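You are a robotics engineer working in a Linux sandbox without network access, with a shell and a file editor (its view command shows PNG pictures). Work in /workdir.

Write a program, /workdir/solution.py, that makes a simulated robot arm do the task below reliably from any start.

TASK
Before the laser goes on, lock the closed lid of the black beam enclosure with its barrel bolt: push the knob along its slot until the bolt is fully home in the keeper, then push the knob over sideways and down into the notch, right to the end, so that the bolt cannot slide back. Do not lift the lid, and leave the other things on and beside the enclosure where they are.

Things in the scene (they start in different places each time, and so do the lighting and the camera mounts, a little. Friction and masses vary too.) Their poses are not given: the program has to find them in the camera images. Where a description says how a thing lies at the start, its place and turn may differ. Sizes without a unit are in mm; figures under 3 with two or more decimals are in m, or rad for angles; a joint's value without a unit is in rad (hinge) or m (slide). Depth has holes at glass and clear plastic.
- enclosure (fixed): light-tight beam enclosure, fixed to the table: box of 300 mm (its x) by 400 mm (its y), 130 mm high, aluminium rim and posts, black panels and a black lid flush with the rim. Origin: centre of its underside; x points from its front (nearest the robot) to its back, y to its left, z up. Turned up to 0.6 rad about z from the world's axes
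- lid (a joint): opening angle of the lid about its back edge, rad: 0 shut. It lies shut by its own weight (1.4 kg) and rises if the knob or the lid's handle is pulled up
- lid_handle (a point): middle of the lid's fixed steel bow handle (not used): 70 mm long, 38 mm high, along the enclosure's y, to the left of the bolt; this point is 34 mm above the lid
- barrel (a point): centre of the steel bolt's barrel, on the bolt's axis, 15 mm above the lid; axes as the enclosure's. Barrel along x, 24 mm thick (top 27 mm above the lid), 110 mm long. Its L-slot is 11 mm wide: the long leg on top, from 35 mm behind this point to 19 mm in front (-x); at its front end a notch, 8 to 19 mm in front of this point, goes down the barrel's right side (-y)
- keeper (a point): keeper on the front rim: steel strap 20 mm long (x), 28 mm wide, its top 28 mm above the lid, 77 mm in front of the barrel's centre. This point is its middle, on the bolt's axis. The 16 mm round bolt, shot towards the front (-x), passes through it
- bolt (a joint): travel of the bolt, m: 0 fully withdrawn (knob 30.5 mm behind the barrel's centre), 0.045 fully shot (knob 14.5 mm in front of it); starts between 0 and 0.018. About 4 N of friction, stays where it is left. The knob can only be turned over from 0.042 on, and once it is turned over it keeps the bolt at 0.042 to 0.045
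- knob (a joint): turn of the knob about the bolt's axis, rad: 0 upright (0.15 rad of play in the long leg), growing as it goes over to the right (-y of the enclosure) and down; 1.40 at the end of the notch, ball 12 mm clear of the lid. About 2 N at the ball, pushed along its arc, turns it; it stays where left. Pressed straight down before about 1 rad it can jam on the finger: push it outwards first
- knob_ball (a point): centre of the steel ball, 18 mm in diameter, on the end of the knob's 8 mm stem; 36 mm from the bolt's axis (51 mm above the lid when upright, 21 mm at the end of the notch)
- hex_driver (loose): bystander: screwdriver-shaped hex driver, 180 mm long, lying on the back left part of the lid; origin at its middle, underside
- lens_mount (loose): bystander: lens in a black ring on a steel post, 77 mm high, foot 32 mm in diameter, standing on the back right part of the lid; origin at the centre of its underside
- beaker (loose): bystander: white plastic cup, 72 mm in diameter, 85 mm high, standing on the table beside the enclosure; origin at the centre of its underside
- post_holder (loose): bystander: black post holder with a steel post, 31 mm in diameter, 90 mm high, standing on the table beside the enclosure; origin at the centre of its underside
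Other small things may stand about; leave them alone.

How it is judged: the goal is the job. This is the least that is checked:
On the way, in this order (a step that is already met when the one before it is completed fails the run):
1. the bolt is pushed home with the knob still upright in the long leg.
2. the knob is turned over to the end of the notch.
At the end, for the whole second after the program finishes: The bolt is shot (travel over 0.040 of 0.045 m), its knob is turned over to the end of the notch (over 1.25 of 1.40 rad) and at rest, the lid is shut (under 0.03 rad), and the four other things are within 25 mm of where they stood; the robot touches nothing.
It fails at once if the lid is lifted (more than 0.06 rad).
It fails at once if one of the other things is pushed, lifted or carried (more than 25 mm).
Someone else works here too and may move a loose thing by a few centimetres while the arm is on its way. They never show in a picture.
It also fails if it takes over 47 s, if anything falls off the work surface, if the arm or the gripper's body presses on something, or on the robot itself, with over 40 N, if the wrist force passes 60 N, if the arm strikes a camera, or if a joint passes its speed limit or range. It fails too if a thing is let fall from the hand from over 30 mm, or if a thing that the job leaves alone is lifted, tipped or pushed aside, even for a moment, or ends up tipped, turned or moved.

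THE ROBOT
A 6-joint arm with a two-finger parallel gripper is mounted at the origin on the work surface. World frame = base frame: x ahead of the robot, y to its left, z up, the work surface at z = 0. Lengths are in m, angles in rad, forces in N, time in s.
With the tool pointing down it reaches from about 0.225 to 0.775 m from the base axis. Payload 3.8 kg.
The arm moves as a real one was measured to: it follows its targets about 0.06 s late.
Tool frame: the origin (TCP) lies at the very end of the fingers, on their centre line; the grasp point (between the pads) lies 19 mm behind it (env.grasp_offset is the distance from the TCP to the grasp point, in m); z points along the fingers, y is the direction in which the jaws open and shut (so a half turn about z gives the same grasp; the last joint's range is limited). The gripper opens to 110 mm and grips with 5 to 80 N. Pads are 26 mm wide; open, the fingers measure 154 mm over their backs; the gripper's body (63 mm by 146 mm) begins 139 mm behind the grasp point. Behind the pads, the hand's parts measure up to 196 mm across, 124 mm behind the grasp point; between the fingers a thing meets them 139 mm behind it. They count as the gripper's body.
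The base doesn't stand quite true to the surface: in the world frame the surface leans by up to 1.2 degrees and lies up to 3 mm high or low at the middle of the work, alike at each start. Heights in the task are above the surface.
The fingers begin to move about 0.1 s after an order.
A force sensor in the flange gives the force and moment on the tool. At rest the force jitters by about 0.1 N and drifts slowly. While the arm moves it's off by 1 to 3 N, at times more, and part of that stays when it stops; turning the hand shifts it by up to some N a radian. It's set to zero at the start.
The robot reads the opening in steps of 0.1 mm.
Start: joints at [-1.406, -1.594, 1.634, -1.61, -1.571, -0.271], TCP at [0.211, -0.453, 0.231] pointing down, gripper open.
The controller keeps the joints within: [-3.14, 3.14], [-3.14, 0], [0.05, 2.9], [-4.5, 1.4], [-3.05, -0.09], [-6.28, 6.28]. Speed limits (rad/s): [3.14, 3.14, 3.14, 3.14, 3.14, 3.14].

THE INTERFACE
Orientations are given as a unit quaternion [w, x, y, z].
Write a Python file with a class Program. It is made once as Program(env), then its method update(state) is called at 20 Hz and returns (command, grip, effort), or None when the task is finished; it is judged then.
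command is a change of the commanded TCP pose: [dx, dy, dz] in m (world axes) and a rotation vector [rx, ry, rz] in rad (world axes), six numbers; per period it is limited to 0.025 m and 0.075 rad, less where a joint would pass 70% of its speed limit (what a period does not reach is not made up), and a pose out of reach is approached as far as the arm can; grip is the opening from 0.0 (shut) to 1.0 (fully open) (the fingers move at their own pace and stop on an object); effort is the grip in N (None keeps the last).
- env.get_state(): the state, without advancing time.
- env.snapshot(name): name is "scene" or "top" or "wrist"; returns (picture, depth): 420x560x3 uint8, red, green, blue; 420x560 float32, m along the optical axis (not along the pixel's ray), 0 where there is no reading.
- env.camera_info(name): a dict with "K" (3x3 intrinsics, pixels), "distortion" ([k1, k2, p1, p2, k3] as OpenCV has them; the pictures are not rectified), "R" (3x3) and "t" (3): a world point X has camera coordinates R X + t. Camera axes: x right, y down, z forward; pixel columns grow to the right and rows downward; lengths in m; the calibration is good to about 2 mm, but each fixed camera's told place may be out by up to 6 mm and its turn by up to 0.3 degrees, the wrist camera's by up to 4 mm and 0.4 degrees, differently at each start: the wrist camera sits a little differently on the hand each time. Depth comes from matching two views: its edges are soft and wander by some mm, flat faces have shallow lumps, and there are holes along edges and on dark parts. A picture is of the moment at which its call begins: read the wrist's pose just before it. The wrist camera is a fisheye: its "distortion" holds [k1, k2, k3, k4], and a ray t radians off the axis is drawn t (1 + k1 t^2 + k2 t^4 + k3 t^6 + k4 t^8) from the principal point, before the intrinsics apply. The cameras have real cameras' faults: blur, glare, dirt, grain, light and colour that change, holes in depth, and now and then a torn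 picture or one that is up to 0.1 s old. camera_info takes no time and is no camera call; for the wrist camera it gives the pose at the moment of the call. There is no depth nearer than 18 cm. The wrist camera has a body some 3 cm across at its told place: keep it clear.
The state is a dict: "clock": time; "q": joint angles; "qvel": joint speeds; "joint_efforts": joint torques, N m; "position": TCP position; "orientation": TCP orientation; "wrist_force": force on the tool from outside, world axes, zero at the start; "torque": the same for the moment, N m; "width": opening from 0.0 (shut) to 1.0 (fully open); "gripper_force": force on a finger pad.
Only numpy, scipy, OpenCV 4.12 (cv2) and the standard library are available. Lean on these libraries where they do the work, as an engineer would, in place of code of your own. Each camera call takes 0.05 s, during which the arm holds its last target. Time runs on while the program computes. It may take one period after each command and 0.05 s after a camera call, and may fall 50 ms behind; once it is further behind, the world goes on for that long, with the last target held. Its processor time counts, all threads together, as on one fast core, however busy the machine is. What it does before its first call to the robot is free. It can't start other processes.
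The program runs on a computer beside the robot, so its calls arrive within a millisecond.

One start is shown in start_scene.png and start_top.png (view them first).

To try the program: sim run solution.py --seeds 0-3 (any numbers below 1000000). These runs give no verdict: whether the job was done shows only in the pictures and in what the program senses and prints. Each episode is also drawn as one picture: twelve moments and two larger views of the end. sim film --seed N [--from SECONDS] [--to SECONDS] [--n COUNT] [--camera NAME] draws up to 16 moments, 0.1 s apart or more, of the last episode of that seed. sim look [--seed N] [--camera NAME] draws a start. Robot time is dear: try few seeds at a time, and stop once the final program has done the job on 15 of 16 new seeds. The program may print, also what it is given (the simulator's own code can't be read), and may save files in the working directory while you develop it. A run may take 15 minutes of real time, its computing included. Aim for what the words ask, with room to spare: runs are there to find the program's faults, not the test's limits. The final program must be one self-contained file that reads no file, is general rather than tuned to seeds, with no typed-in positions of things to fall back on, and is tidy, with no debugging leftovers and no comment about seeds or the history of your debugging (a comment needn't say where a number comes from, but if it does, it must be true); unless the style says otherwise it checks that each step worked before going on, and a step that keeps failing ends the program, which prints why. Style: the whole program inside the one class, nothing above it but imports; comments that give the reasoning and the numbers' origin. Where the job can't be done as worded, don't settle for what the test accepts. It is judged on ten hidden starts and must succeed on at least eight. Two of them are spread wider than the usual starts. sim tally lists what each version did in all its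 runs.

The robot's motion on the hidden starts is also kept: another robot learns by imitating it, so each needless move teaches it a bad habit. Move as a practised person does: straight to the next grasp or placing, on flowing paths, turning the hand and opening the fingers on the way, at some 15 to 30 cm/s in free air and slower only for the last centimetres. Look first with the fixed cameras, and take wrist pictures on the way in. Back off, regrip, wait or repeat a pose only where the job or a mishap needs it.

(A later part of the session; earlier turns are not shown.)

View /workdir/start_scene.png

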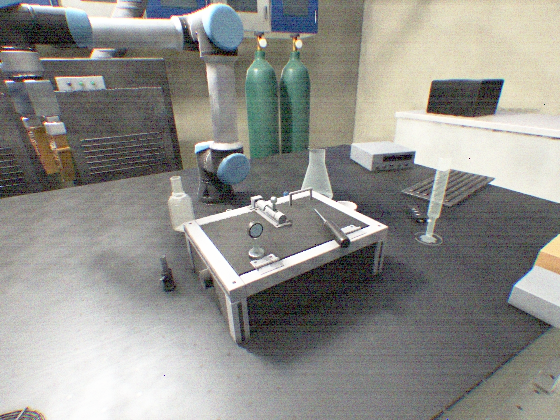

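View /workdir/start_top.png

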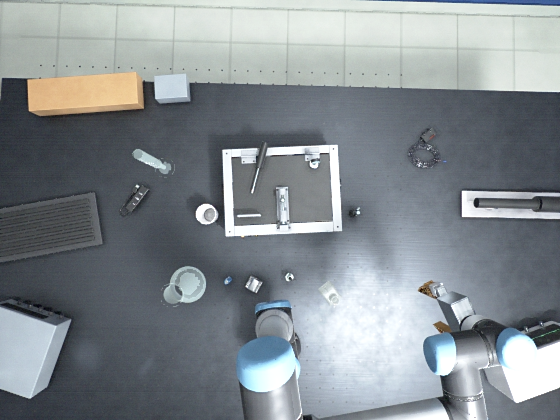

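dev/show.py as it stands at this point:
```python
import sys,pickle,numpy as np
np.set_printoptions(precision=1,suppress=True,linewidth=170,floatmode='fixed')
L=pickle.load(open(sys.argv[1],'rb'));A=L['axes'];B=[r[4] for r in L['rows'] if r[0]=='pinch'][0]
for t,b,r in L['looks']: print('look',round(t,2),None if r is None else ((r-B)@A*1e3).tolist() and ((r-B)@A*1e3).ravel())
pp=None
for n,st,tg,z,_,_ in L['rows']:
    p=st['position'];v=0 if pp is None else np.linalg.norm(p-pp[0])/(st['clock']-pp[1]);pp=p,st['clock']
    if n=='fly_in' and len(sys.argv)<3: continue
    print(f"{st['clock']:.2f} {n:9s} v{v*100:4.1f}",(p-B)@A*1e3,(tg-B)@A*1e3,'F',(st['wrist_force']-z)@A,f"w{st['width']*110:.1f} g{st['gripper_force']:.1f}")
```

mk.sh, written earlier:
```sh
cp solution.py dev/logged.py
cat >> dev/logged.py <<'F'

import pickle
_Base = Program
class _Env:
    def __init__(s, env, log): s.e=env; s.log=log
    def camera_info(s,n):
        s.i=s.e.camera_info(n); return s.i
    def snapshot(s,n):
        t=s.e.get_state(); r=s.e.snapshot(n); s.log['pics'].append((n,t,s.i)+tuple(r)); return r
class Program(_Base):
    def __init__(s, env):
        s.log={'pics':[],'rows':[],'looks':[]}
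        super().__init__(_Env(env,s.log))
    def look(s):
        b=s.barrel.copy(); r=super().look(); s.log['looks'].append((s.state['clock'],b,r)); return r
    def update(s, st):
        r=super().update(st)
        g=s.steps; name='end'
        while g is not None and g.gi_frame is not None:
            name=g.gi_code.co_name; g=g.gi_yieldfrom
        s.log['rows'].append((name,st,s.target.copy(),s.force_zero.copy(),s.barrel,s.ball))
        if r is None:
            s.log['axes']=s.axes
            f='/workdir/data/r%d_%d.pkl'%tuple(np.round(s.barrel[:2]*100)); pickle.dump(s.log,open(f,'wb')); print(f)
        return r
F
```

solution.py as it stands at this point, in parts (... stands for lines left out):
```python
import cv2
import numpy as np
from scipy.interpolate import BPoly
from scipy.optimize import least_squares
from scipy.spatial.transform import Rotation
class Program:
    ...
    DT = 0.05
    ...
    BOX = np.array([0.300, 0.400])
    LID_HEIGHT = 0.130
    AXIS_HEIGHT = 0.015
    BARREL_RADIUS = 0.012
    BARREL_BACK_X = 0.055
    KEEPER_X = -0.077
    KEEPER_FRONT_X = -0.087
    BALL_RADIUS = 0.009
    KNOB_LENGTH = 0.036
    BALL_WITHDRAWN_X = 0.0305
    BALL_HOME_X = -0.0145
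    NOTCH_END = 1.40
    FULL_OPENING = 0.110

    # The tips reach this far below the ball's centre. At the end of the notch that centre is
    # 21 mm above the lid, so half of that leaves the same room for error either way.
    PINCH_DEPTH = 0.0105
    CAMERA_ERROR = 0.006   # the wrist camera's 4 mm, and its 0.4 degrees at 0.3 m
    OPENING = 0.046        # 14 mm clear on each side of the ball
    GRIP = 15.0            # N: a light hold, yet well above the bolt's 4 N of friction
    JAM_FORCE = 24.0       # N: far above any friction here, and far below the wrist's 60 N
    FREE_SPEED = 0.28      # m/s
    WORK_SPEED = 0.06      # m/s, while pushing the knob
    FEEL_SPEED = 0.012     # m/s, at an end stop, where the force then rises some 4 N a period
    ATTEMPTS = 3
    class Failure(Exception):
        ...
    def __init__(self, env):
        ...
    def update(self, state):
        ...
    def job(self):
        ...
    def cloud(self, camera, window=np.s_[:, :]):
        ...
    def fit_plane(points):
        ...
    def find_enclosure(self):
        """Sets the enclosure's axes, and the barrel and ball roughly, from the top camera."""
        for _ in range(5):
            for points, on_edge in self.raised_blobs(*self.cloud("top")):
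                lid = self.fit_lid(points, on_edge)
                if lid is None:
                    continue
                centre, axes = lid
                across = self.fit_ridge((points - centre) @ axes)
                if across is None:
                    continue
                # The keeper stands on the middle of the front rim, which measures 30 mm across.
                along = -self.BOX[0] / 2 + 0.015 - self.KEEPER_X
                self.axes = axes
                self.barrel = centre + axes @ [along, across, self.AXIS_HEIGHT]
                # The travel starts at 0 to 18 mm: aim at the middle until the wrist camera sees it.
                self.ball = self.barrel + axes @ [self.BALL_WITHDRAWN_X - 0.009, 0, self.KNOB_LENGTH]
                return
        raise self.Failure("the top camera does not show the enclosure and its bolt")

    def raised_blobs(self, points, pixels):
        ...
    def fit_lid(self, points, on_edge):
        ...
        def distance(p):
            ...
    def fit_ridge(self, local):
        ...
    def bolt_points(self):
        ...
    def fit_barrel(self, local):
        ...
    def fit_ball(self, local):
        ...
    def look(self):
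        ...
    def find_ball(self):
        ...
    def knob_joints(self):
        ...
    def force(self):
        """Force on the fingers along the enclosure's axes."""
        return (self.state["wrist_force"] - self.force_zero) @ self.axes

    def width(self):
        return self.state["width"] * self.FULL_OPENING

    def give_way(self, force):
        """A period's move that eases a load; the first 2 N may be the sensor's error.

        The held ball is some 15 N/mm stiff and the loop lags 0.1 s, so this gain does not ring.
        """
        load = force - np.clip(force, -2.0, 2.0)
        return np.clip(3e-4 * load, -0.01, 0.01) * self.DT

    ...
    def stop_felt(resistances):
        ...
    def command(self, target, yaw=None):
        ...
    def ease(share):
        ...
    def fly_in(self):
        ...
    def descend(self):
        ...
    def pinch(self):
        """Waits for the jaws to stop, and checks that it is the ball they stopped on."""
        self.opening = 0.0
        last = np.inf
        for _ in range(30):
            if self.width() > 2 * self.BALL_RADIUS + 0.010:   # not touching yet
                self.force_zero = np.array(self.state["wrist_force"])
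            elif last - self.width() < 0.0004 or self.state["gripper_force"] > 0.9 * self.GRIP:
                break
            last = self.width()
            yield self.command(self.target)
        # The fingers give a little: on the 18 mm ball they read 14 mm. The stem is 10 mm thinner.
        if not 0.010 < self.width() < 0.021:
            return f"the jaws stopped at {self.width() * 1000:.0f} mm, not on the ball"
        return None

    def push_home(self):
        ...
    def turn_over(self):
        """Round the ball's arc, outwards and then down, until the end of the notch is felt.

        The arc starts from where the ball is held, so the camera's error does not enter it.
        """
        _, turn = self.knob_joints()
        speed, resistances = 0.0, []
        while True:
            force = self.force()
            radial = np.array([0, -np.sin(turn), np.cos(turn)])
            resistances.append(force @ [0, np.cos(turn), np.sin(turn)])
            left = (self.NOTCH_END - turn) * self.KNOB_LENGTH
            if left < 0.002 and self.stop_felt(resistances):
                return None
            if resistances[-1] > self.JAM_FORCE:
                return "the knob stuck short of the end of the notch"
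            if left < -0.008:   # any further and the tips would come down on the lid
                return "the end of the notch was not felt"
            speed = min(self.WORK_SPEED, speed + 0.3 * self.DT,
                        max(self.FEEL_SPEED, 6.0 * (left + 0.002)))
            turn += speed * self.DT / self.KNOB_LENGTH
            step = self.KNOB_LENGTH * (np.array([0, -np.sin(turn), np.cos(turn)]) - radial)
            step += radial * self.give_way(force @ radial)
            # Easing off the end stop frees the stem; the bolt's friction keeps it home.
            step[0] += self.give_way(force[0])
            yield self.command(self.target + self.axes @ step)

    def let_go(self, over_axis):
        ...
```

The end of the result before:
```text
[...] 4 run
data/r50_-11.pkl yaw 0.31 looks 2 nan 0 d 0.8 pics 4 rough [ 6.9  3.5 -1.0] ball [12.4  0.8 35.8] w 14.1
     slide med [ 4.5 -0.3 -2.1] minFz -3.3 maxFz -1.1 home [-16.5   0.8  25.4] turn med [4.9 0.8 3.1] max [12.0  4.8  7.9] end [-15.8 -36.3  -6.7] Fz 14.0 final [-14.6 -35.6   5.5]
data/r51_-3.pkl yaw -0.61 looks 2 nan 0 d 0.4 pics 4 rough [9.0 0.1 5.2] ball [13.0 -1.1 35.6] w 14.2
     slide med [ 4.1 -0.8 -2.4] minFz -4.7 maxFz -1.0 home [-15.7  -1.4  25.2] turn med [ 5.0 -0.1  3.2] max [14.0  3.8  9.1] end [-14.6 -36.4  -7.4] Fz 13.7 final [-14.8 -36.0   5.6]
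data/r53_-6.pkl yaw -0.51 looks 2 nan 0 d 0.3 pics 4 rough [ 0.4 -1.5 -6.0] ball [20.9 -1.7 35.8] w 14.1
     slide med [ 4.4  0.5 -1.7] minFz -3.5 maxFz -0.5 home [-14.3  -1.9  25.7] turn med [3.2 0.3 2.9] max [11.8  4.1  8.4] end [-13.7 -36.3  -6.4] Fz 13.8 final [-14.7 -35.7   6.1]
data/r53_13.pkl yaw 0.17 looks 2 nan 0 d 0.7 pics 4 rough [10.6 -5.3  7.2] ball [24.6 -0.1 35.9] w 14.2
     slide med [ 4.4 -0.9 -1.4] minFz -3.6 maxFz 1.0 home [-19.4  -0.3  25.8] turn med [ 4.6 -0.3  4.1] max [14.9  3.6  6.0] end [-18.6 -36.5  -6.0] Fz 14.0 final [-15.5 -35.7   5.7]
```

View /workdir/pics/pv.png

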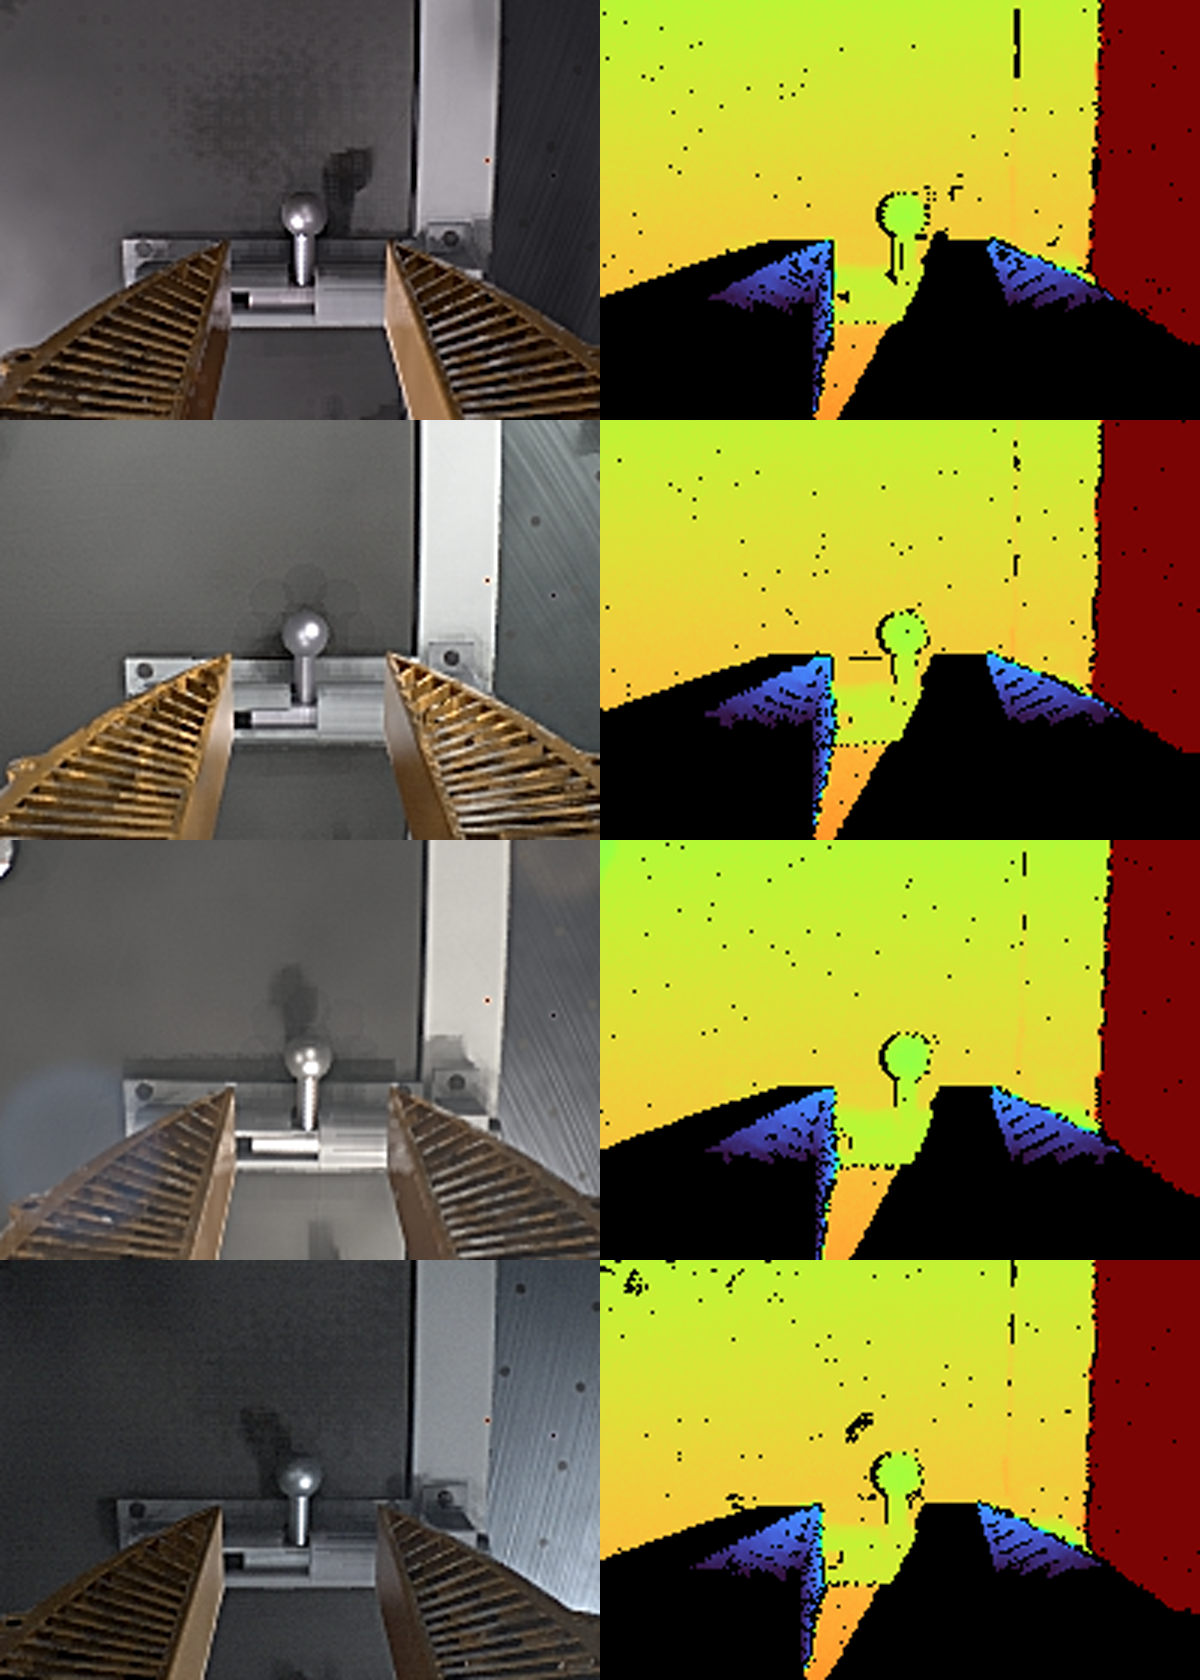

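```bash
cd /workdir; python3 - <<'E'
s=open('solution.py').read()
s=s.replace("""# The keeper stands on the middle of the front rim, which measures 30 mm across.
                along = -self.BOX[0] / 2 + 0.015 - self.KEEPER_X""","""# The keeper stands on the front rim; in pictures its middle is 20 mm from the edge.
                along = -self.BOX[0] / 2 + 0.020 - self.KEEPER_X""")
s=s.replace("CAMERA_ERROR = 0.006   # the wrist camera's 4 mm, and its 0.4 degrees at 0.3 m","CAMERA_ERROR = 0.008   # the wrist camera's 4 mm, its 0.4 degrees at 0.3 m, 2 mm of calibration")
open('solution.py','w').write(s)
E
sh dev/mk.sh; cp dev/logged.py dev/fault.py; cat >> dev/fault.py <<'E'

_L=Program
class Program(_L):
    n=0
    def descend(s):
        s.n+=1
        if s.n==1: s.mode=int(s.axes[1,0]>0); print('mode',s.mode)
        if s.n==1 and s.mode==0: s.ball=s.ball-0.024*s.axes[:,1]
        return (yield from super().descend())
    def push_home(s):
        for c in (g:=super().push_home()):
            if s.mode==1 and s.n==1 and (s.target-s.barrel)@s.axes[:,0]<-0.007: return None
            yield c
    def turn_over(s):
        if not(s.mode==0 and s.n==2): return (yield from super().turn_over())
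        for c in super().turn_over():
            yield c
            if (s.target-s.barrel)@s.axes[:,1]<-0.024: return 'injected'
E
rm data/r*.pkl; sim run dev/fault.py --seeds 2-3; python3 dev/show.py data/r50*.pkl | awk 'NR%2==0' | cut -c1-120
```

```text
seed 2: ran (12.3 s)
  peaks (forces smoothed over 0.04 s; joint_speed as a share of its limit): {'wrist_N': 18.25, 'joint_speed': 0.45}
  printed:
    mode 0
    Not locked: the jaws stopped at 0 mm, not on the ball (travel 9 mm, knob at 0.03 rad).
    Not locked: injected (travel 45 mm, knob at 0.71 rad).
    Locked: travel 46 mm, knob at 1.40 rad.
    /workdir/data/r53_-6.pkl
seed 3: ran (11.75 s)
  peaks (forces smoothed over 0.04 s; joint_speed as a share of its limit): {'wrist_N': 20.12, 'joint_speed': 0.23}
  printed:
    mode 1
    Not locked: the end of the notch was not felt (travel 34 mm, knob at 0.06 rad).
    Locked: travel 46 mm, knob at 1.42 rad.
    /workdir/data/r50_-11.pkl
seed 2 drawn, picture: /workdir/pics/film_18_2.png
seed 3 drawn, picture: /workdir/pics/film_18_3.png
2 run
look 2.3 [ 0.2 -0.2  0.0 12.3  0.4 35.9]
2.40 descend   v 7.0 [19.5 -3.2 83.2] [15.2 -1.3 73.8] F [ 0.2 -0.7  3.9] w46.0 g0.0
2.50 descend   v12.2 [15.3 -1.4 73.6] [11.9  0.0 62.8] F [-1.3  0.1  0.5] w46.0 g0.0
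2.60 descend   v11.3 [11.9  0.0 62.6] [10.6  0.5 52.0] F [-0.6  1.1 -0.4] w46.0 g0.0
2.70 descend   v10.7 [10.6  0.5 51.8] [10.2  0.6 42.7] F [-0.7  0.8 -1.4] w46.0 g0.0
2.80 descend   v 8.8 [10.2  0.6 42.5] [10.1  0.6 35.3] F [-1.0 -0.6  0.0] w46.0 g0.0
2.90 descend   v 6.9 [10.0  0.6 35.1] [10.0  0.6 29.8] F [-0.9  0.4 -0.3] w46.0 g0.0
3.00 descend   v 4.9 [ 9.9  0.6 29.7] [10.0  0.6 26.4] F [-1.2  0.5 -0.3] w46.0 g0.0
3.10 pinch     v 2.8 [ 9.9  0.6 26.4] [10.0  0.5 25.5] F [0.0 0.0 0.0] w46.0 g0.0
3.20 pinch     v 0.3 [ 9.9  0.6 25.4] [10.0  0.5 25.5] F [ 0.2 -0.0  0.5] w20.2 g0.1
3.30 push_home v 0.3 [ 9.9  0.6 25.4] [ 7.0  0.5 25.5] F [ 3.4 -0.8 -1.3] w14.1 g15.0
3.40 push_home v 4.0 [ 7.1  0.6 25.4] [ 1.0  0.5 25.5] F [ 4.8 -0.6 -2.7] w14.1 g15.0
3.50 push_home v 6.0 [ 1.3  0.6 25.4] [-5.0  0.5 25.4] F [ 5.0 -0.9 -2.6] w14.1 g15.0
3.60 turn_over v 4.7 [-4.1  0.5 25.5] [-7.5 -1.7 25.4] F [ 2.8  2.0 -2.4] w14.1 g15.0
3.70 turn_over v 2.8 [-4.6 -1.5 25.4] [-7.5 -6.9 24.8] F [ 3.1  4.4 -0.6] w14.1 g15.0
3.80 turn_over v 4.6 [-4.5 -5.7 24.7] [ -7.5 -12.7  23.2] F [ 1.5 16.4  8.3] w14.1 g15.0
3.90 turn_over v 5.5 [ -4.4 -10.7  23.0] [ -7.5 -18.1  20.6] F [ 0.6 19.0  9.2] w14.1 g15.0
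4.00 turn_over v 6.1 [ -4.4 -16.2  20.6] [ -7.5 -23.0  17.2] F [ 0.5 16.6 10.9] w14.0 g15.0
4.10 turn_over v 8.1 [ -4.6 -22.7  17.4] [ -7.5 -27.3  13.0] F [ 0.1 -0.4  1.7] w5.3 g0.3
4.20 turn_over v 6.2 [ -4.9 -27.4  12.9] [ -7.5 -30.8   8.1] F [1.2 0.3 0.5] w0.7 g0.0
4.30 turn_over v 6.1 [ -4.9 -30.9   8.0] [ -7.5 -33.5   2.8] F [0.2 0.3 1.0] w0.4 g0.0
4.40 turn_over v 6.0 [ -5.0 -33.5   2.6] [ -7.5 -35.0  -1.8] F [-0.4  0.1  1.0] w0.4 g0.0
4.50 turn_over v 4.1 [ -5.0 -34.9  -1.9] [ -7.5 -35.5  -4.1] F [-0.7  0.5  0.5] w0.4 g0.0
4.60 turn_over v 1.9 [ -5.0 -35.4  -4.2] [ -7.5 -35.7  -5.4] F [-0.1  0.1  0.9] w0.4 g0.0
4.70 turn_over v 1.2 [ -5.0 -35.7  -5.5] [ -7.5 -35.8  -6.6] F [-0.2  1.1  1.2] w0.4 g0.0
4.80 turn_over v 1.2 [ -4.9 -35.8  -6.6] [ -7.5 -35.9  -7.8] F [-0.4  1.0  0.1] w0.4 g0.0
4.90 turn_over v 1.2 [ -4.9 -35.9  -7.8] [ -7.5 -36.0  -9.0] F [-0.7  1.3  0.6] w0.4 g0.0
5.00 turn_over v 1.2 [ -4.9 -36.0  -9.0] [ -7.5 -36.0 -10.2] F [-0.8  0.7 -0.3] w0.4 g0.0
5.10 turn_over v 1.2 [ -4.9 -36.0 -10.2] [ -7.5 -36.0 -11.4] F [ 0.2 -0.1  0.5] w0.4 g0.0
5.20 turn_over v 1.2 [ -4.9 -36.0 -11.4] [ -7.5 -36.0 -12.6] F [ 0.0  0.4 -0.2] w0.4 g0.0
5.30 let_go    v 1.0 [ -5.0 -35.9 -12.5] [ -7.5 -36.0 -12.6] F [ 0.1  0.8 -0.5] w0.4 g0.0
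5.40 let_go    v 0.1 [ -5.0 -36.0 -12.6] [ -7.5 -36.0 -12.6] F [0.2 0.6 0.4] w9.5 g0.0
5.50 let_go    v 0.5 [ -5.0 -35.9 -12.4] [ -7.4 -35.9  -7.8] F [-0.1  0.5 -1.0] w39.1 g0.0
5.60 let_go    v 6.9 [ -5.1 -35.6  -7.5] [ -7.2 -34.8   4.7] F [ 0.2  0.0 -1.6] w45.1 g0.0
5.70 let_go    v14.3 [ -4.9 -34.5   5.0] [ -7.0 -31.4  22.2] F [-0.1  1.5  0.1] w45.9 g0.0
5.80 let_go    v18.9 [ -4.6 -31.1  22.5] [ -6.8 -24.9  41.7] F [-0.4 -0.5 -1.2] w46.0 g0.0
5.90 let_go    v21.0 [ -4.2 -24.7  42.1] [ -6.5 -16.0  60.6] F [-1.5  1.1 -0.2] w46.0 g0.0
6.00 let_go    v20.5 [ -3.9 -15.9  60.9] [-6.3 -6.8 75.9] F [-1.5  0.9 -0.5] w46.0 g0.0
6.10 let_go    v16.5 [-3.6 -6.9 76.2] [-6.2 -0.6 84.9] F [ 0.2 -0.3  0.9] w46.0 g0.0
6.20 descend   v 8.4 [-3.4 -0.9 85.1] [-5.9 -0.3 84.5] F [0.0 0.0 0.0] w46.0 g0.0
6.35 descend   v 4.0 [-3.3 -0.4 84.3] [-5.6 -1.4 75.7] F [ 0.4  1.6 -1.2] w46.0 g0.0
6.45 descend   v10.2 [-2.9 -1.5 75.7] [-5.5 -1.9 64.7] F [ 0.4 -0.2 -0.7] w46.0 g0.0
6.55 descend   v11.2 [-3.0 -2.0 64.5] [-5.6 -2.1 53.7] F [-0.1  0.8 -1.5] w46.0 g0.0
6.65 descend   v10.9 [-3.1 -2.1 53.5] [-5.7 -2.2 44.1] F [ 0.9  1.3 -1.5] w46.0 g0.0
6.75 descend   v 9.1 [-3.2 -2.1 43.9] [-5.8 -2.2 36.3] F [ 1.5  0.8 -1.0] w46.0 g0.0
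6.85 descend   v 7.2 [-3.3 -2.2 36.2] [-5.9 -2.2 30.5] F [-0.3  0.5 -2.3] w46.0 g0.0
6.95 descend   v 5.3 [-3.4 -2.2 30.4] [-6.0 -2.2 26.7] F [ 0.0  0.6 -2.0] w46.0 g0.0
7.05 pinch     v 3.1 [-3.4 -2.2 26.7] [-6.0 -2.2 25.6] F [0.0 0.0 0.0] w46.0 g0.0
7.15 pinch     v 0.4 [-3.5 -2.2 25.5] [-6.0 -2.2 25.6] F [0.0 0.0 0.0] w36.9 g0.0
7.25 push_home v 0.4 [-3.7 -2.2 25.6] [-7.0 -2.2 25.6] F [-1.6  0.1  0.8] w14.1 g15.0
7.35 push_home v 1.2 [-4.4 -2.2 25.6] [-10.3  -2.2  25.6] F [ 5.9  0.2 -2.0] w14.1 g15.0
7.45 push_home v 2.8 [-7.2 -2.2 25.6] [-11.9  -2.2  25.6] F [ 4.7  0.8 -2.2] w14.1 g15.0
7.55 push_home v 1.5 [-8.9 -2.2 25.7] [-13.1  -2.2  25.6] F [ 5.1  0.1 -2.8] w14.1 g15.0
7.65 push_home v 1.2 [-10.2  -2.2  25.6] [-14.3  -2.2  25.6] F [ 4.4 -0.2 -1.4] w14.1 g15.0
7.75 push_home v 1.2 [-11.4  -2.2  25.6] [-15.5  -2.2  25.6] F [ 4.5  0.3 -1.7] w14.1 g15.0
7.85 push_home v 1.2 [-12.6  -2.2  25.6] [-16.7  -2.2  25.6] F [ 4.3 -0.1 -1.5] w14.1 g15.0
7.95 push_home v 1.2 [-13.8  -2.2  25.6] [-17.9  -2.2  25.6] F [ 4.3  0.3 -1.4] w14.1 g15.0
8.05 push_home v 1.2 [-15.0  -2.2  25.6] [-19.1  -2.2  25.6] F [ 4.5 -0.1 -1.3] w14.1 g15.0
8.15 push_home v 1.2 [-16.2  -2.2  25.6] [-20.3  -2.2  25.6] F [ 4.9 -0.1 -2.2] w14.1 g15.0
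8.25 turn_over v 0.5 [-16.8  -2.2  25.7] [-20.8  -3.0  25.5] F [12.7 -0.7 -5.4] w14.2 g15.0
8.35 turn_over v 1.0 [-16.8  -2.8  25.6] [-20.4  -6.7  24.9] F [13.0  2.9 -2.3] w14.2 g15.0
8.45 turn_over v 4.5 [-16.6  -6.5  25.1] [-20.2 -12.5  23.3] F [9.3 4.3 0.8] w14.1 g15.0
8.55 turn_over v 6.1 [-16.5 -12.2  23.6] [-20.0 -17.9  20.8] F [8.5 3.7 1.8] w14.1 g15.0
8.65 turn_over v 6.1 [-16.4 -17.8  21.1] [-19.8 -22.8  17.4] F [7.8 3.7 3.9] w14.1 g15.0
8.75 turn_over v 6.1 [-16.3 -22.8  17.7] [-19.7 -27.1  13.2] F [5.9 3.2 3.6] w14.1 g15.0
8.85 turn_over v 6.1 [-16.3 -27.3  13.6] [-19.6 -30.7   8.4] F [5.4 1.7 4.1] w14.1 g15.0
8.95 turn_over v 6.0 [-16.2 -30.9   8.8] [-19.5 -33.4   3.0] F [5.7 0.5 4.8] w14.1 g15.0
9.05 turn_over v 6.0 [-16.2 -33.7   3.5] [-19.4 -34.9  -1.7] F [4.9 0.3 3.6] w14.1 g15.0
9.15 turn_over v 4.2 [-16.2 -35.4  -1.1] [-19.3 -35.5  -4.0] F [ 4.5 -2.3  4.1] w14.1 g15.0
9.25 turn_over v 2.0 [-16.1 -35.9  -3.5] [-19.2 -35.7  -5.3] F [ 3.5 -1.7  4.3] w14.1 g15.0
9.35 turn_over v 1.2 [-16.1 -36.2  -4.8] [-19.2 -35.8  -6.5] F [ 2.9 -1.3  3.8] w14.1 g15.0
9.45 turn_over v 1.2 [-16.1 -36.4  -6.0] [-19.2 -36.0  -7.7] F [ 2.7 -1.9  5.5] w14.1 g15.0
9.55 let_go    v 0.5 [-16.0 -36.5  -6.7] [-19.2 -36.0  -7.7] F [ 1.1  1.1 13.5] w14.1 g15.0
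9.65 let_go    v 1.3 [-16.3 -36.2  -7.1] [-19.2 -36.0  -6.5] F [-0.4  0.7 -0.3] w23.2 g0.0
9.75 let_go    v 2.5 [-16.8 -35.8  -6.1] [-19.0 -35.9   2.1] F [ 0.6  0.5 -0.6] w43.0 g0.0
9.85 let_go    v10.4 [-16.7 -35.7   2.3] [-18.9 -35.9  16.7] F [-0.2 -0.1 -1.0] w45.6 g0.0
9.95 let_go    v15.9 [-16.4 -35.8  17.0] [-18.6 -35.8  34.6] F [ 0.5  0.3 -0.0] w46.0 g0.0
10.05 let_go    v18.5 [-16.1 -35.8  35.0] [-18.4 -35.8  53.3] F [ 0.4  1.4 -1.5] w46.0 g0.0
10.15 let_go    v18.4 [-15.8 -35.8  53.6] [-18.2 -35.7  69.9] F [-0.3  0.5 -0.3] w46.0 g0.0
10.25 let_go    v15.7 [-15.5 -35.8  70.2] [-18.0 -35.7  81.8] F [-0.1 -0.5  0.1] w46.0 g0.0
10.35 let_go    v10.2 [-15.3 -35.8  81.9] [-17.9 -35.7  86.4] F [-0.7  0.6  0.4] w46.0 g0.0
```

```bash
cd /workdir; python3 - <<'E'
s=open('solution.py').read()
s=s.replace("""            if resistances[-1] > self.JAM_FORCE:
                return "the knob stuck short of the end of the notch"
""","""            # The ball slips on the pads at about 20 N, so a jam must be caught below that.
            if left >= 0.002 and resistances[-1] > 15.0:
                return "the knob stuck short of the end of the notch"
            if not self.holding_ball():
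                return "the ball slipped out of the fingers"
""")
s=s.replace("""        # The fingers give a little: on the 18 mm ball they read 14 mm. The stem is 10 mm thinner.
        if not 0.010 < self.width() < 0.021:
""","""        if not self.holding_ball():
""")
s=s.replace("""    def give_way(self""","""    def holding_ball(self):
        \"\"\"The fingers give a little: on the 18 mm ball they read 14 mm. The stem is only 8 mm.\"\"\"
        return 0.010 < self.width() < 0.021

    def give_way(self""")
open('solution.py','w').write(s)
E
awk 'length>100' solution.py; sim run solution.py --seeds 100-107
```

```text
                self.ball = self.barrel + axes @ [self.BALL_WITHDRAWN_X - 0.009, 0, self.KNOB_LENGTH]
seed 100: ran (7.9 s)
  peaks (forces smoothed over 0.04 s; joint_speed as a share of its limit): {'wrist_N': 14.32, 'joint_speed': 0.47}
  printed:
    Locked: travel 45 mm, knob at 1.41 rad.
seed 101: ran (8.15 s)
  peaks (forces smoothed over 0.04 s; joint_speed as a share of its limit): {'wrist_N': 14.69, 'joint_speed': 0.29}
  printed:
    Locked: travel 46 mm, knob at 1.41 rad.
seed 102: ran (8.25 s)
  peaks (forces smoothed over 0.04 s; joint_speed as a share of its limit): {'wrist_N': 13.41, 'joint_speed': 0.5}
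  printed:
    Locked: travel 46 mm, knob at 1.40 rad.
seed 103: ran (7.85 s)
  peaks (forces smoothed over 0.04 s; joint_speed as a share of its limit): {'wrist_N': 15.02, 'joint_speed': 0.35}
  printed:
    Locked: travel 46 mm, knob at 1.40 rad.
seed 104: ran (8.35 s)
  peaks (forces smoothed over 0.04 s; joint_speed as a share of its limit): {'wrist_N': 13.34, 'joint_speed': 0.45}
  printed:
    Locked: travel 46 mm, knob at 1.41 rad.
seed 105: ran (8.5 s)
  peaks (forces smoothed over 0.04 s; joint_speed as a share of its limit): {'wrist_N': 14.26, 'joint_speed': 0.33}
  printed:
    Locked: travel 46 mm, knob at 1.40 rad.
seed 106: ran (8.15 s)
  peaks (forces smoothed over 0.04 s; joint_speed as a share of its limit): {'wrist_N': 14.15, 'joint_speed': 0.24}
  printed:
    Locked: travel 46 mm, knob at 1.41 rad.
seed 107: ran (7.8 s, 0.05 s of it while the program computed)
  peaks (forces smoothed over 0.04 s; joint_speed as a share of its limit): {'wrist_N': 12.3, 'joint_speed': 0.38}
  printed:
    Locked: travel 46 mm, knob at 1.41 rad.
seed 100 drawn, picture: /workdir/pics/film_26_100.png
seed 101 drawn, picture: /workdir/pics/film_26_101.png
seed 102 drawn, picture: /workdir/pics/film_26_102.png
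seed 103 drawn, picture: /workdir/pics/film_26_103.png
seed 104 drawn, picture: /workdir/pics/film_26_104.png
seed 105 drawn, picture: /workdir/pics/film_26_105.png
seed 106 drawn, picture: /workdir/pics/film_26_106.png
seed 107 drawn, picture: /workdir/pics/film_26_107.png
8 run
```

```bash
cd /workdir; sim run solution.py --seeds 108-115 | grep -v drawn; python3 - <<'E'
import cv2,glob,numpy as np
fs=sorted(glob.glob('pics/film_*_1[01][0-9].png'),key=lambda f:f[-7:]);print(len(fs))
o=[cv2.resize(cv2.imread(f)[780:1000,180:420],None,fx=2,fy=2,interpolation=cv2.INTER_CUBIC) for f in fs]
cv2.imwrite('pics/ends.png',np.vstack([np.hstack(o[i:i+4]) for i in range(0,16,4)]));cv2.imwrite('pics/one.png',cv2.imread(fs[-1]))
E
sim tally solution.py
```

View /workdir/pics/ends.png

View /workdir/pics/one.png

```text
seed 108: ran (8.35 s)
  peaks (forces smoothed over 0.04 s; joint_speed as a share of its limit): {'wrist_N': 13.36, 'joint_speed': 0.31}
  printed:
    Locked: travel 46 mm, knob at 1.42 rad.
seed 109: ran (8.25 s)
  peaks (forces smoothed over 0.04 s; joint_speed as a share of its limit): {'wrist_N': 12.81, 'joint_speed': 0.43}
  printed:
    Locked: travel 45 mm, knob at 1.41 rad.
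seed 110: ran (8.25 s)
  peaks (forces smoothed over 0.04 s; joint_speed as a share of its limit): {'wrist_N': 14.0, 'joint_speed': 0.32}
  printed:
    Locked: travel 45 mm, knob at 1.41 rad.
seed 111: ran (7.75 s)
  peaks (forces smoothed over 0.04 s; joint_speed as a share of its limit): {'wrist_N': 14.29, 'joint_speed': 0.37}
  printed:
    Locked: travel 45 mm, knob at 1.40 rad.
seed 112: ran (8.45 s)
  peaks (forces smoothed over 0.04 s; joint_speed as a share of its limit): {'wrist_N': 12.5, 'joint_speed': 0.41}
  printed:
    Locked: travel 45 mm, knob at 1.40 rad.
seed 113: ran (7.8 s)
  peaks (forces smoothed over 0.04 s; joint_speed as a share of its limit): {'wrist_N': 15.47, 'joint_speed': 0.37}
  printed:
    Locked: travel 46 mm, knob at 1.41 rad.
seed 114: ran (7.9 s)
  peaks (forces smoothed over 0.04 s; joint_speed as a share of its limit): {'wrist_N': 12.62, 'joint_speed': 0.28}
  printed:
    Locked: travel 45 mm, knob at 1.41 rad.
seed 115: ran (8.25 s)
  peaks (forces smoothed over 0.04 s; joint_speed as a share of its limit): {'wrist_N': 13.46, 'joint_speed': 0.21}
  printed:
    Locked: travel 46 mm, knob at 1.41 rad.
8 run
16
version 1, dev/cap.py: 8 runs, on seeds 0-7; peak wrist force 0 N, highest fall 0 mm, largest shift of a thing to be left alone 0 mm
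version 2, dev/cap2.py: 3 runs, on seeds 0-2; peak wrist force 2 N, highest fall 0 mm, largest shift of a thing to be left alone 0 mm
version 3, dev/logged.py: 1 runs, on seeds 0; peak wrist force 14 N, highest fall 0 mm, largest shift of a thing to be left alone 0 mm
version 4, dev/logged.py: 4 runs, on seeds 1-4; peak wrist force 16 N, highest fall 0 mm, largest shift of a thing to be left alone 0 mm
version 5, dev/fault.py: 2 runs, on seeds 2-3; peak wrist force 20 N, highest fall 0 mm, largest shift of a thing to be left alone 0 mm
version 6, solution.py as it stands: 16 runs, on seeds 100-115; peak wrist force 16 N, highest fall 0 mm, largest shift of a thing to be left alone 0 mm
```

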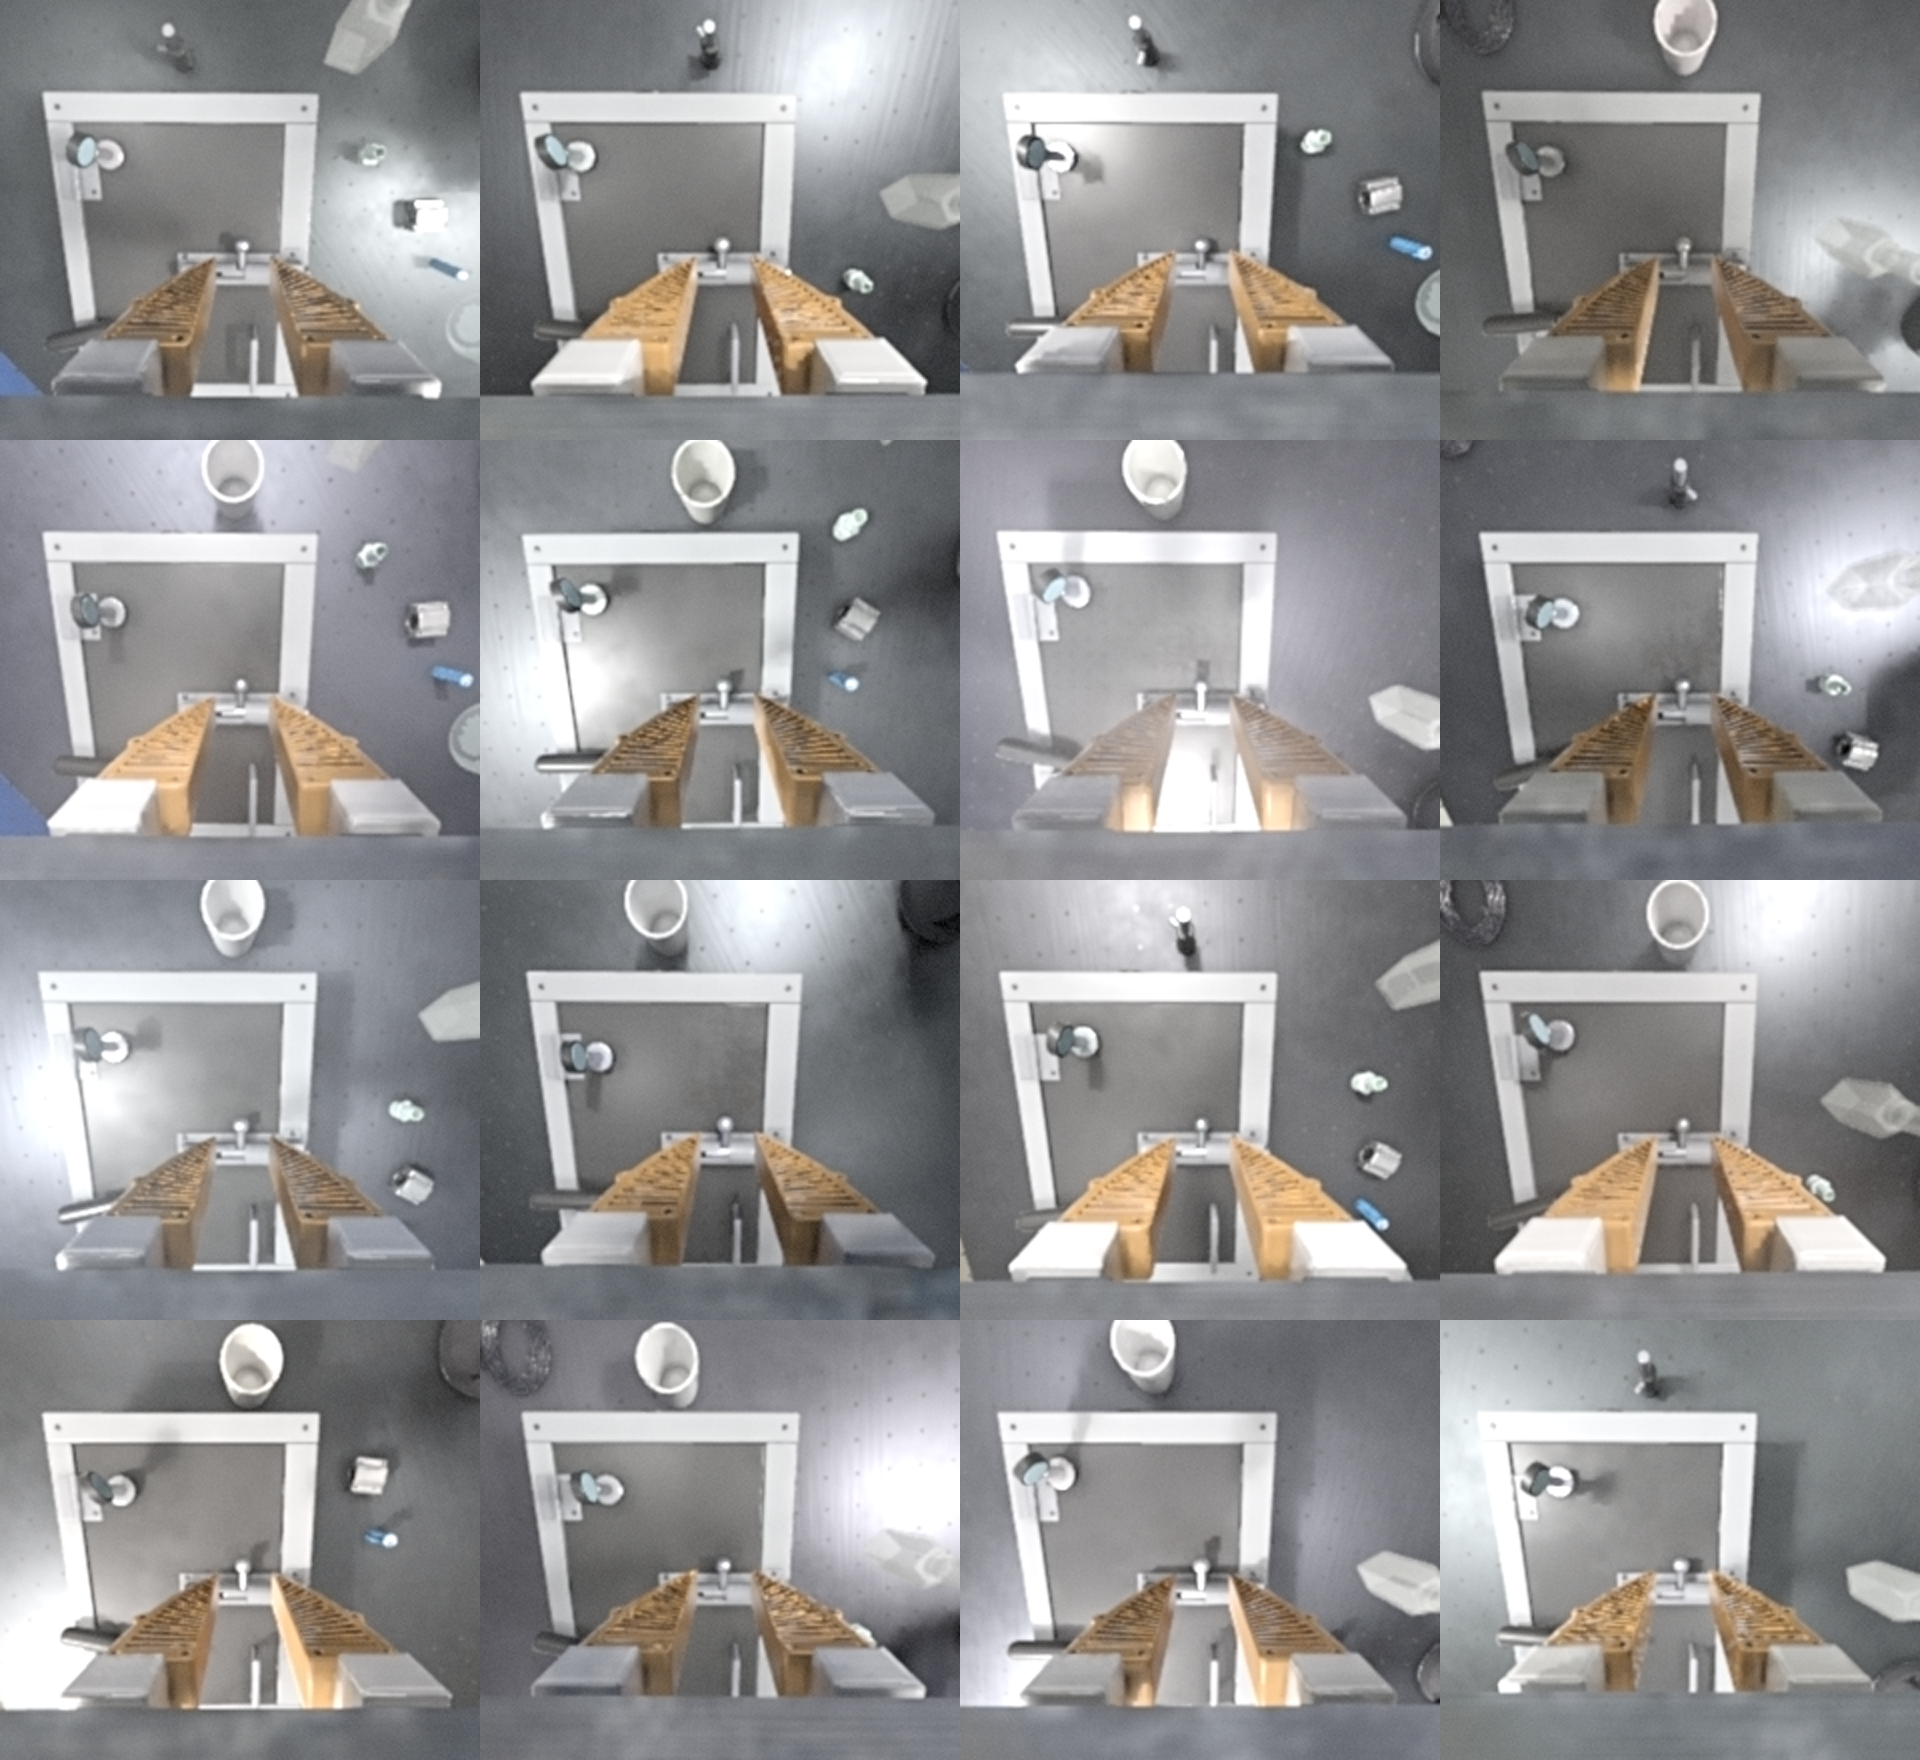

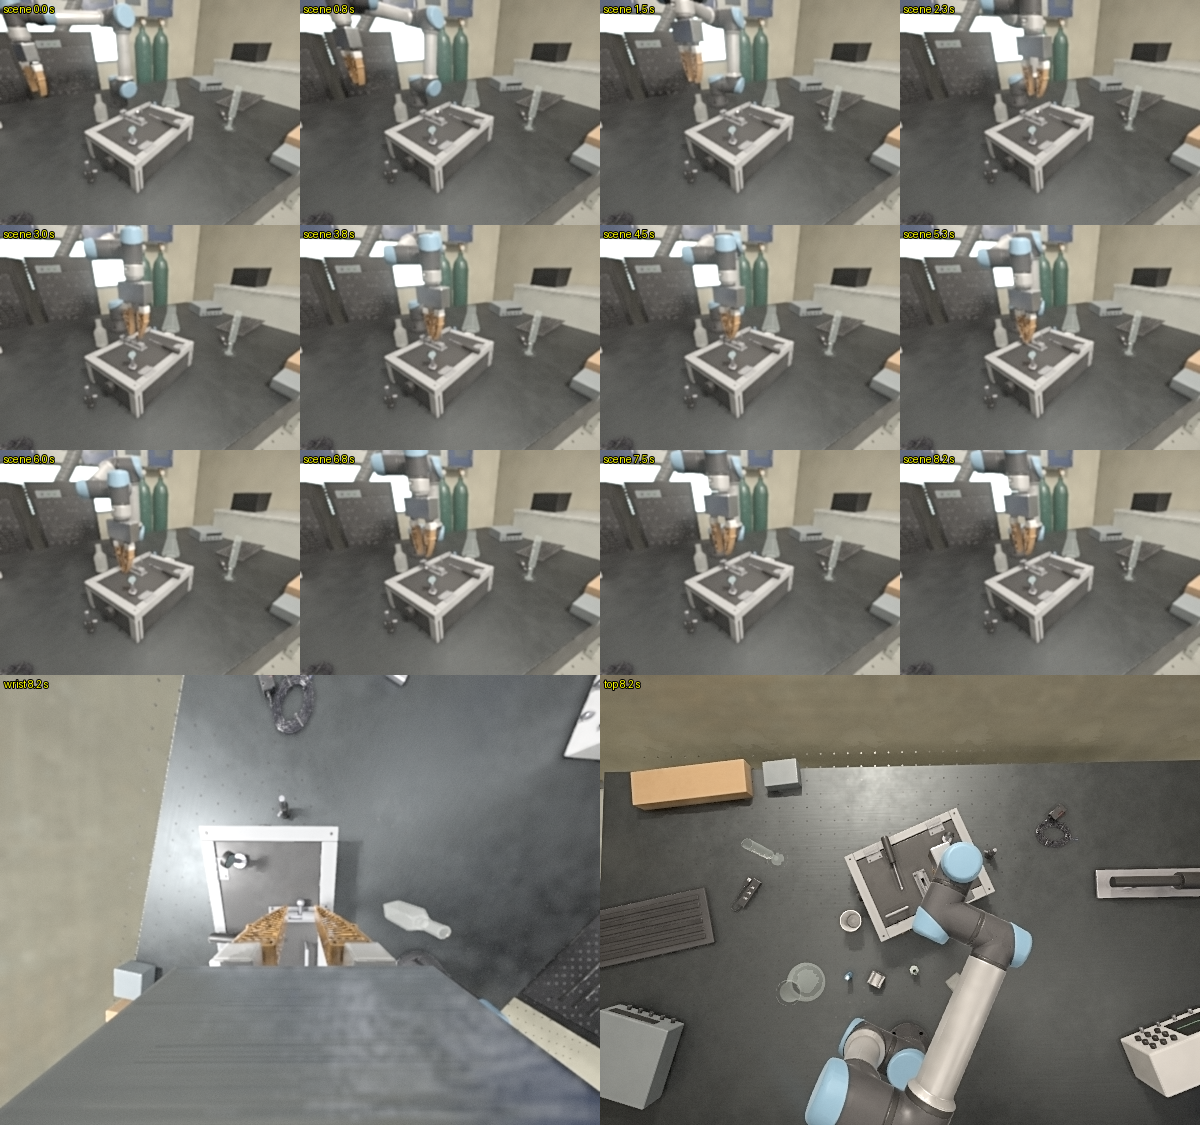

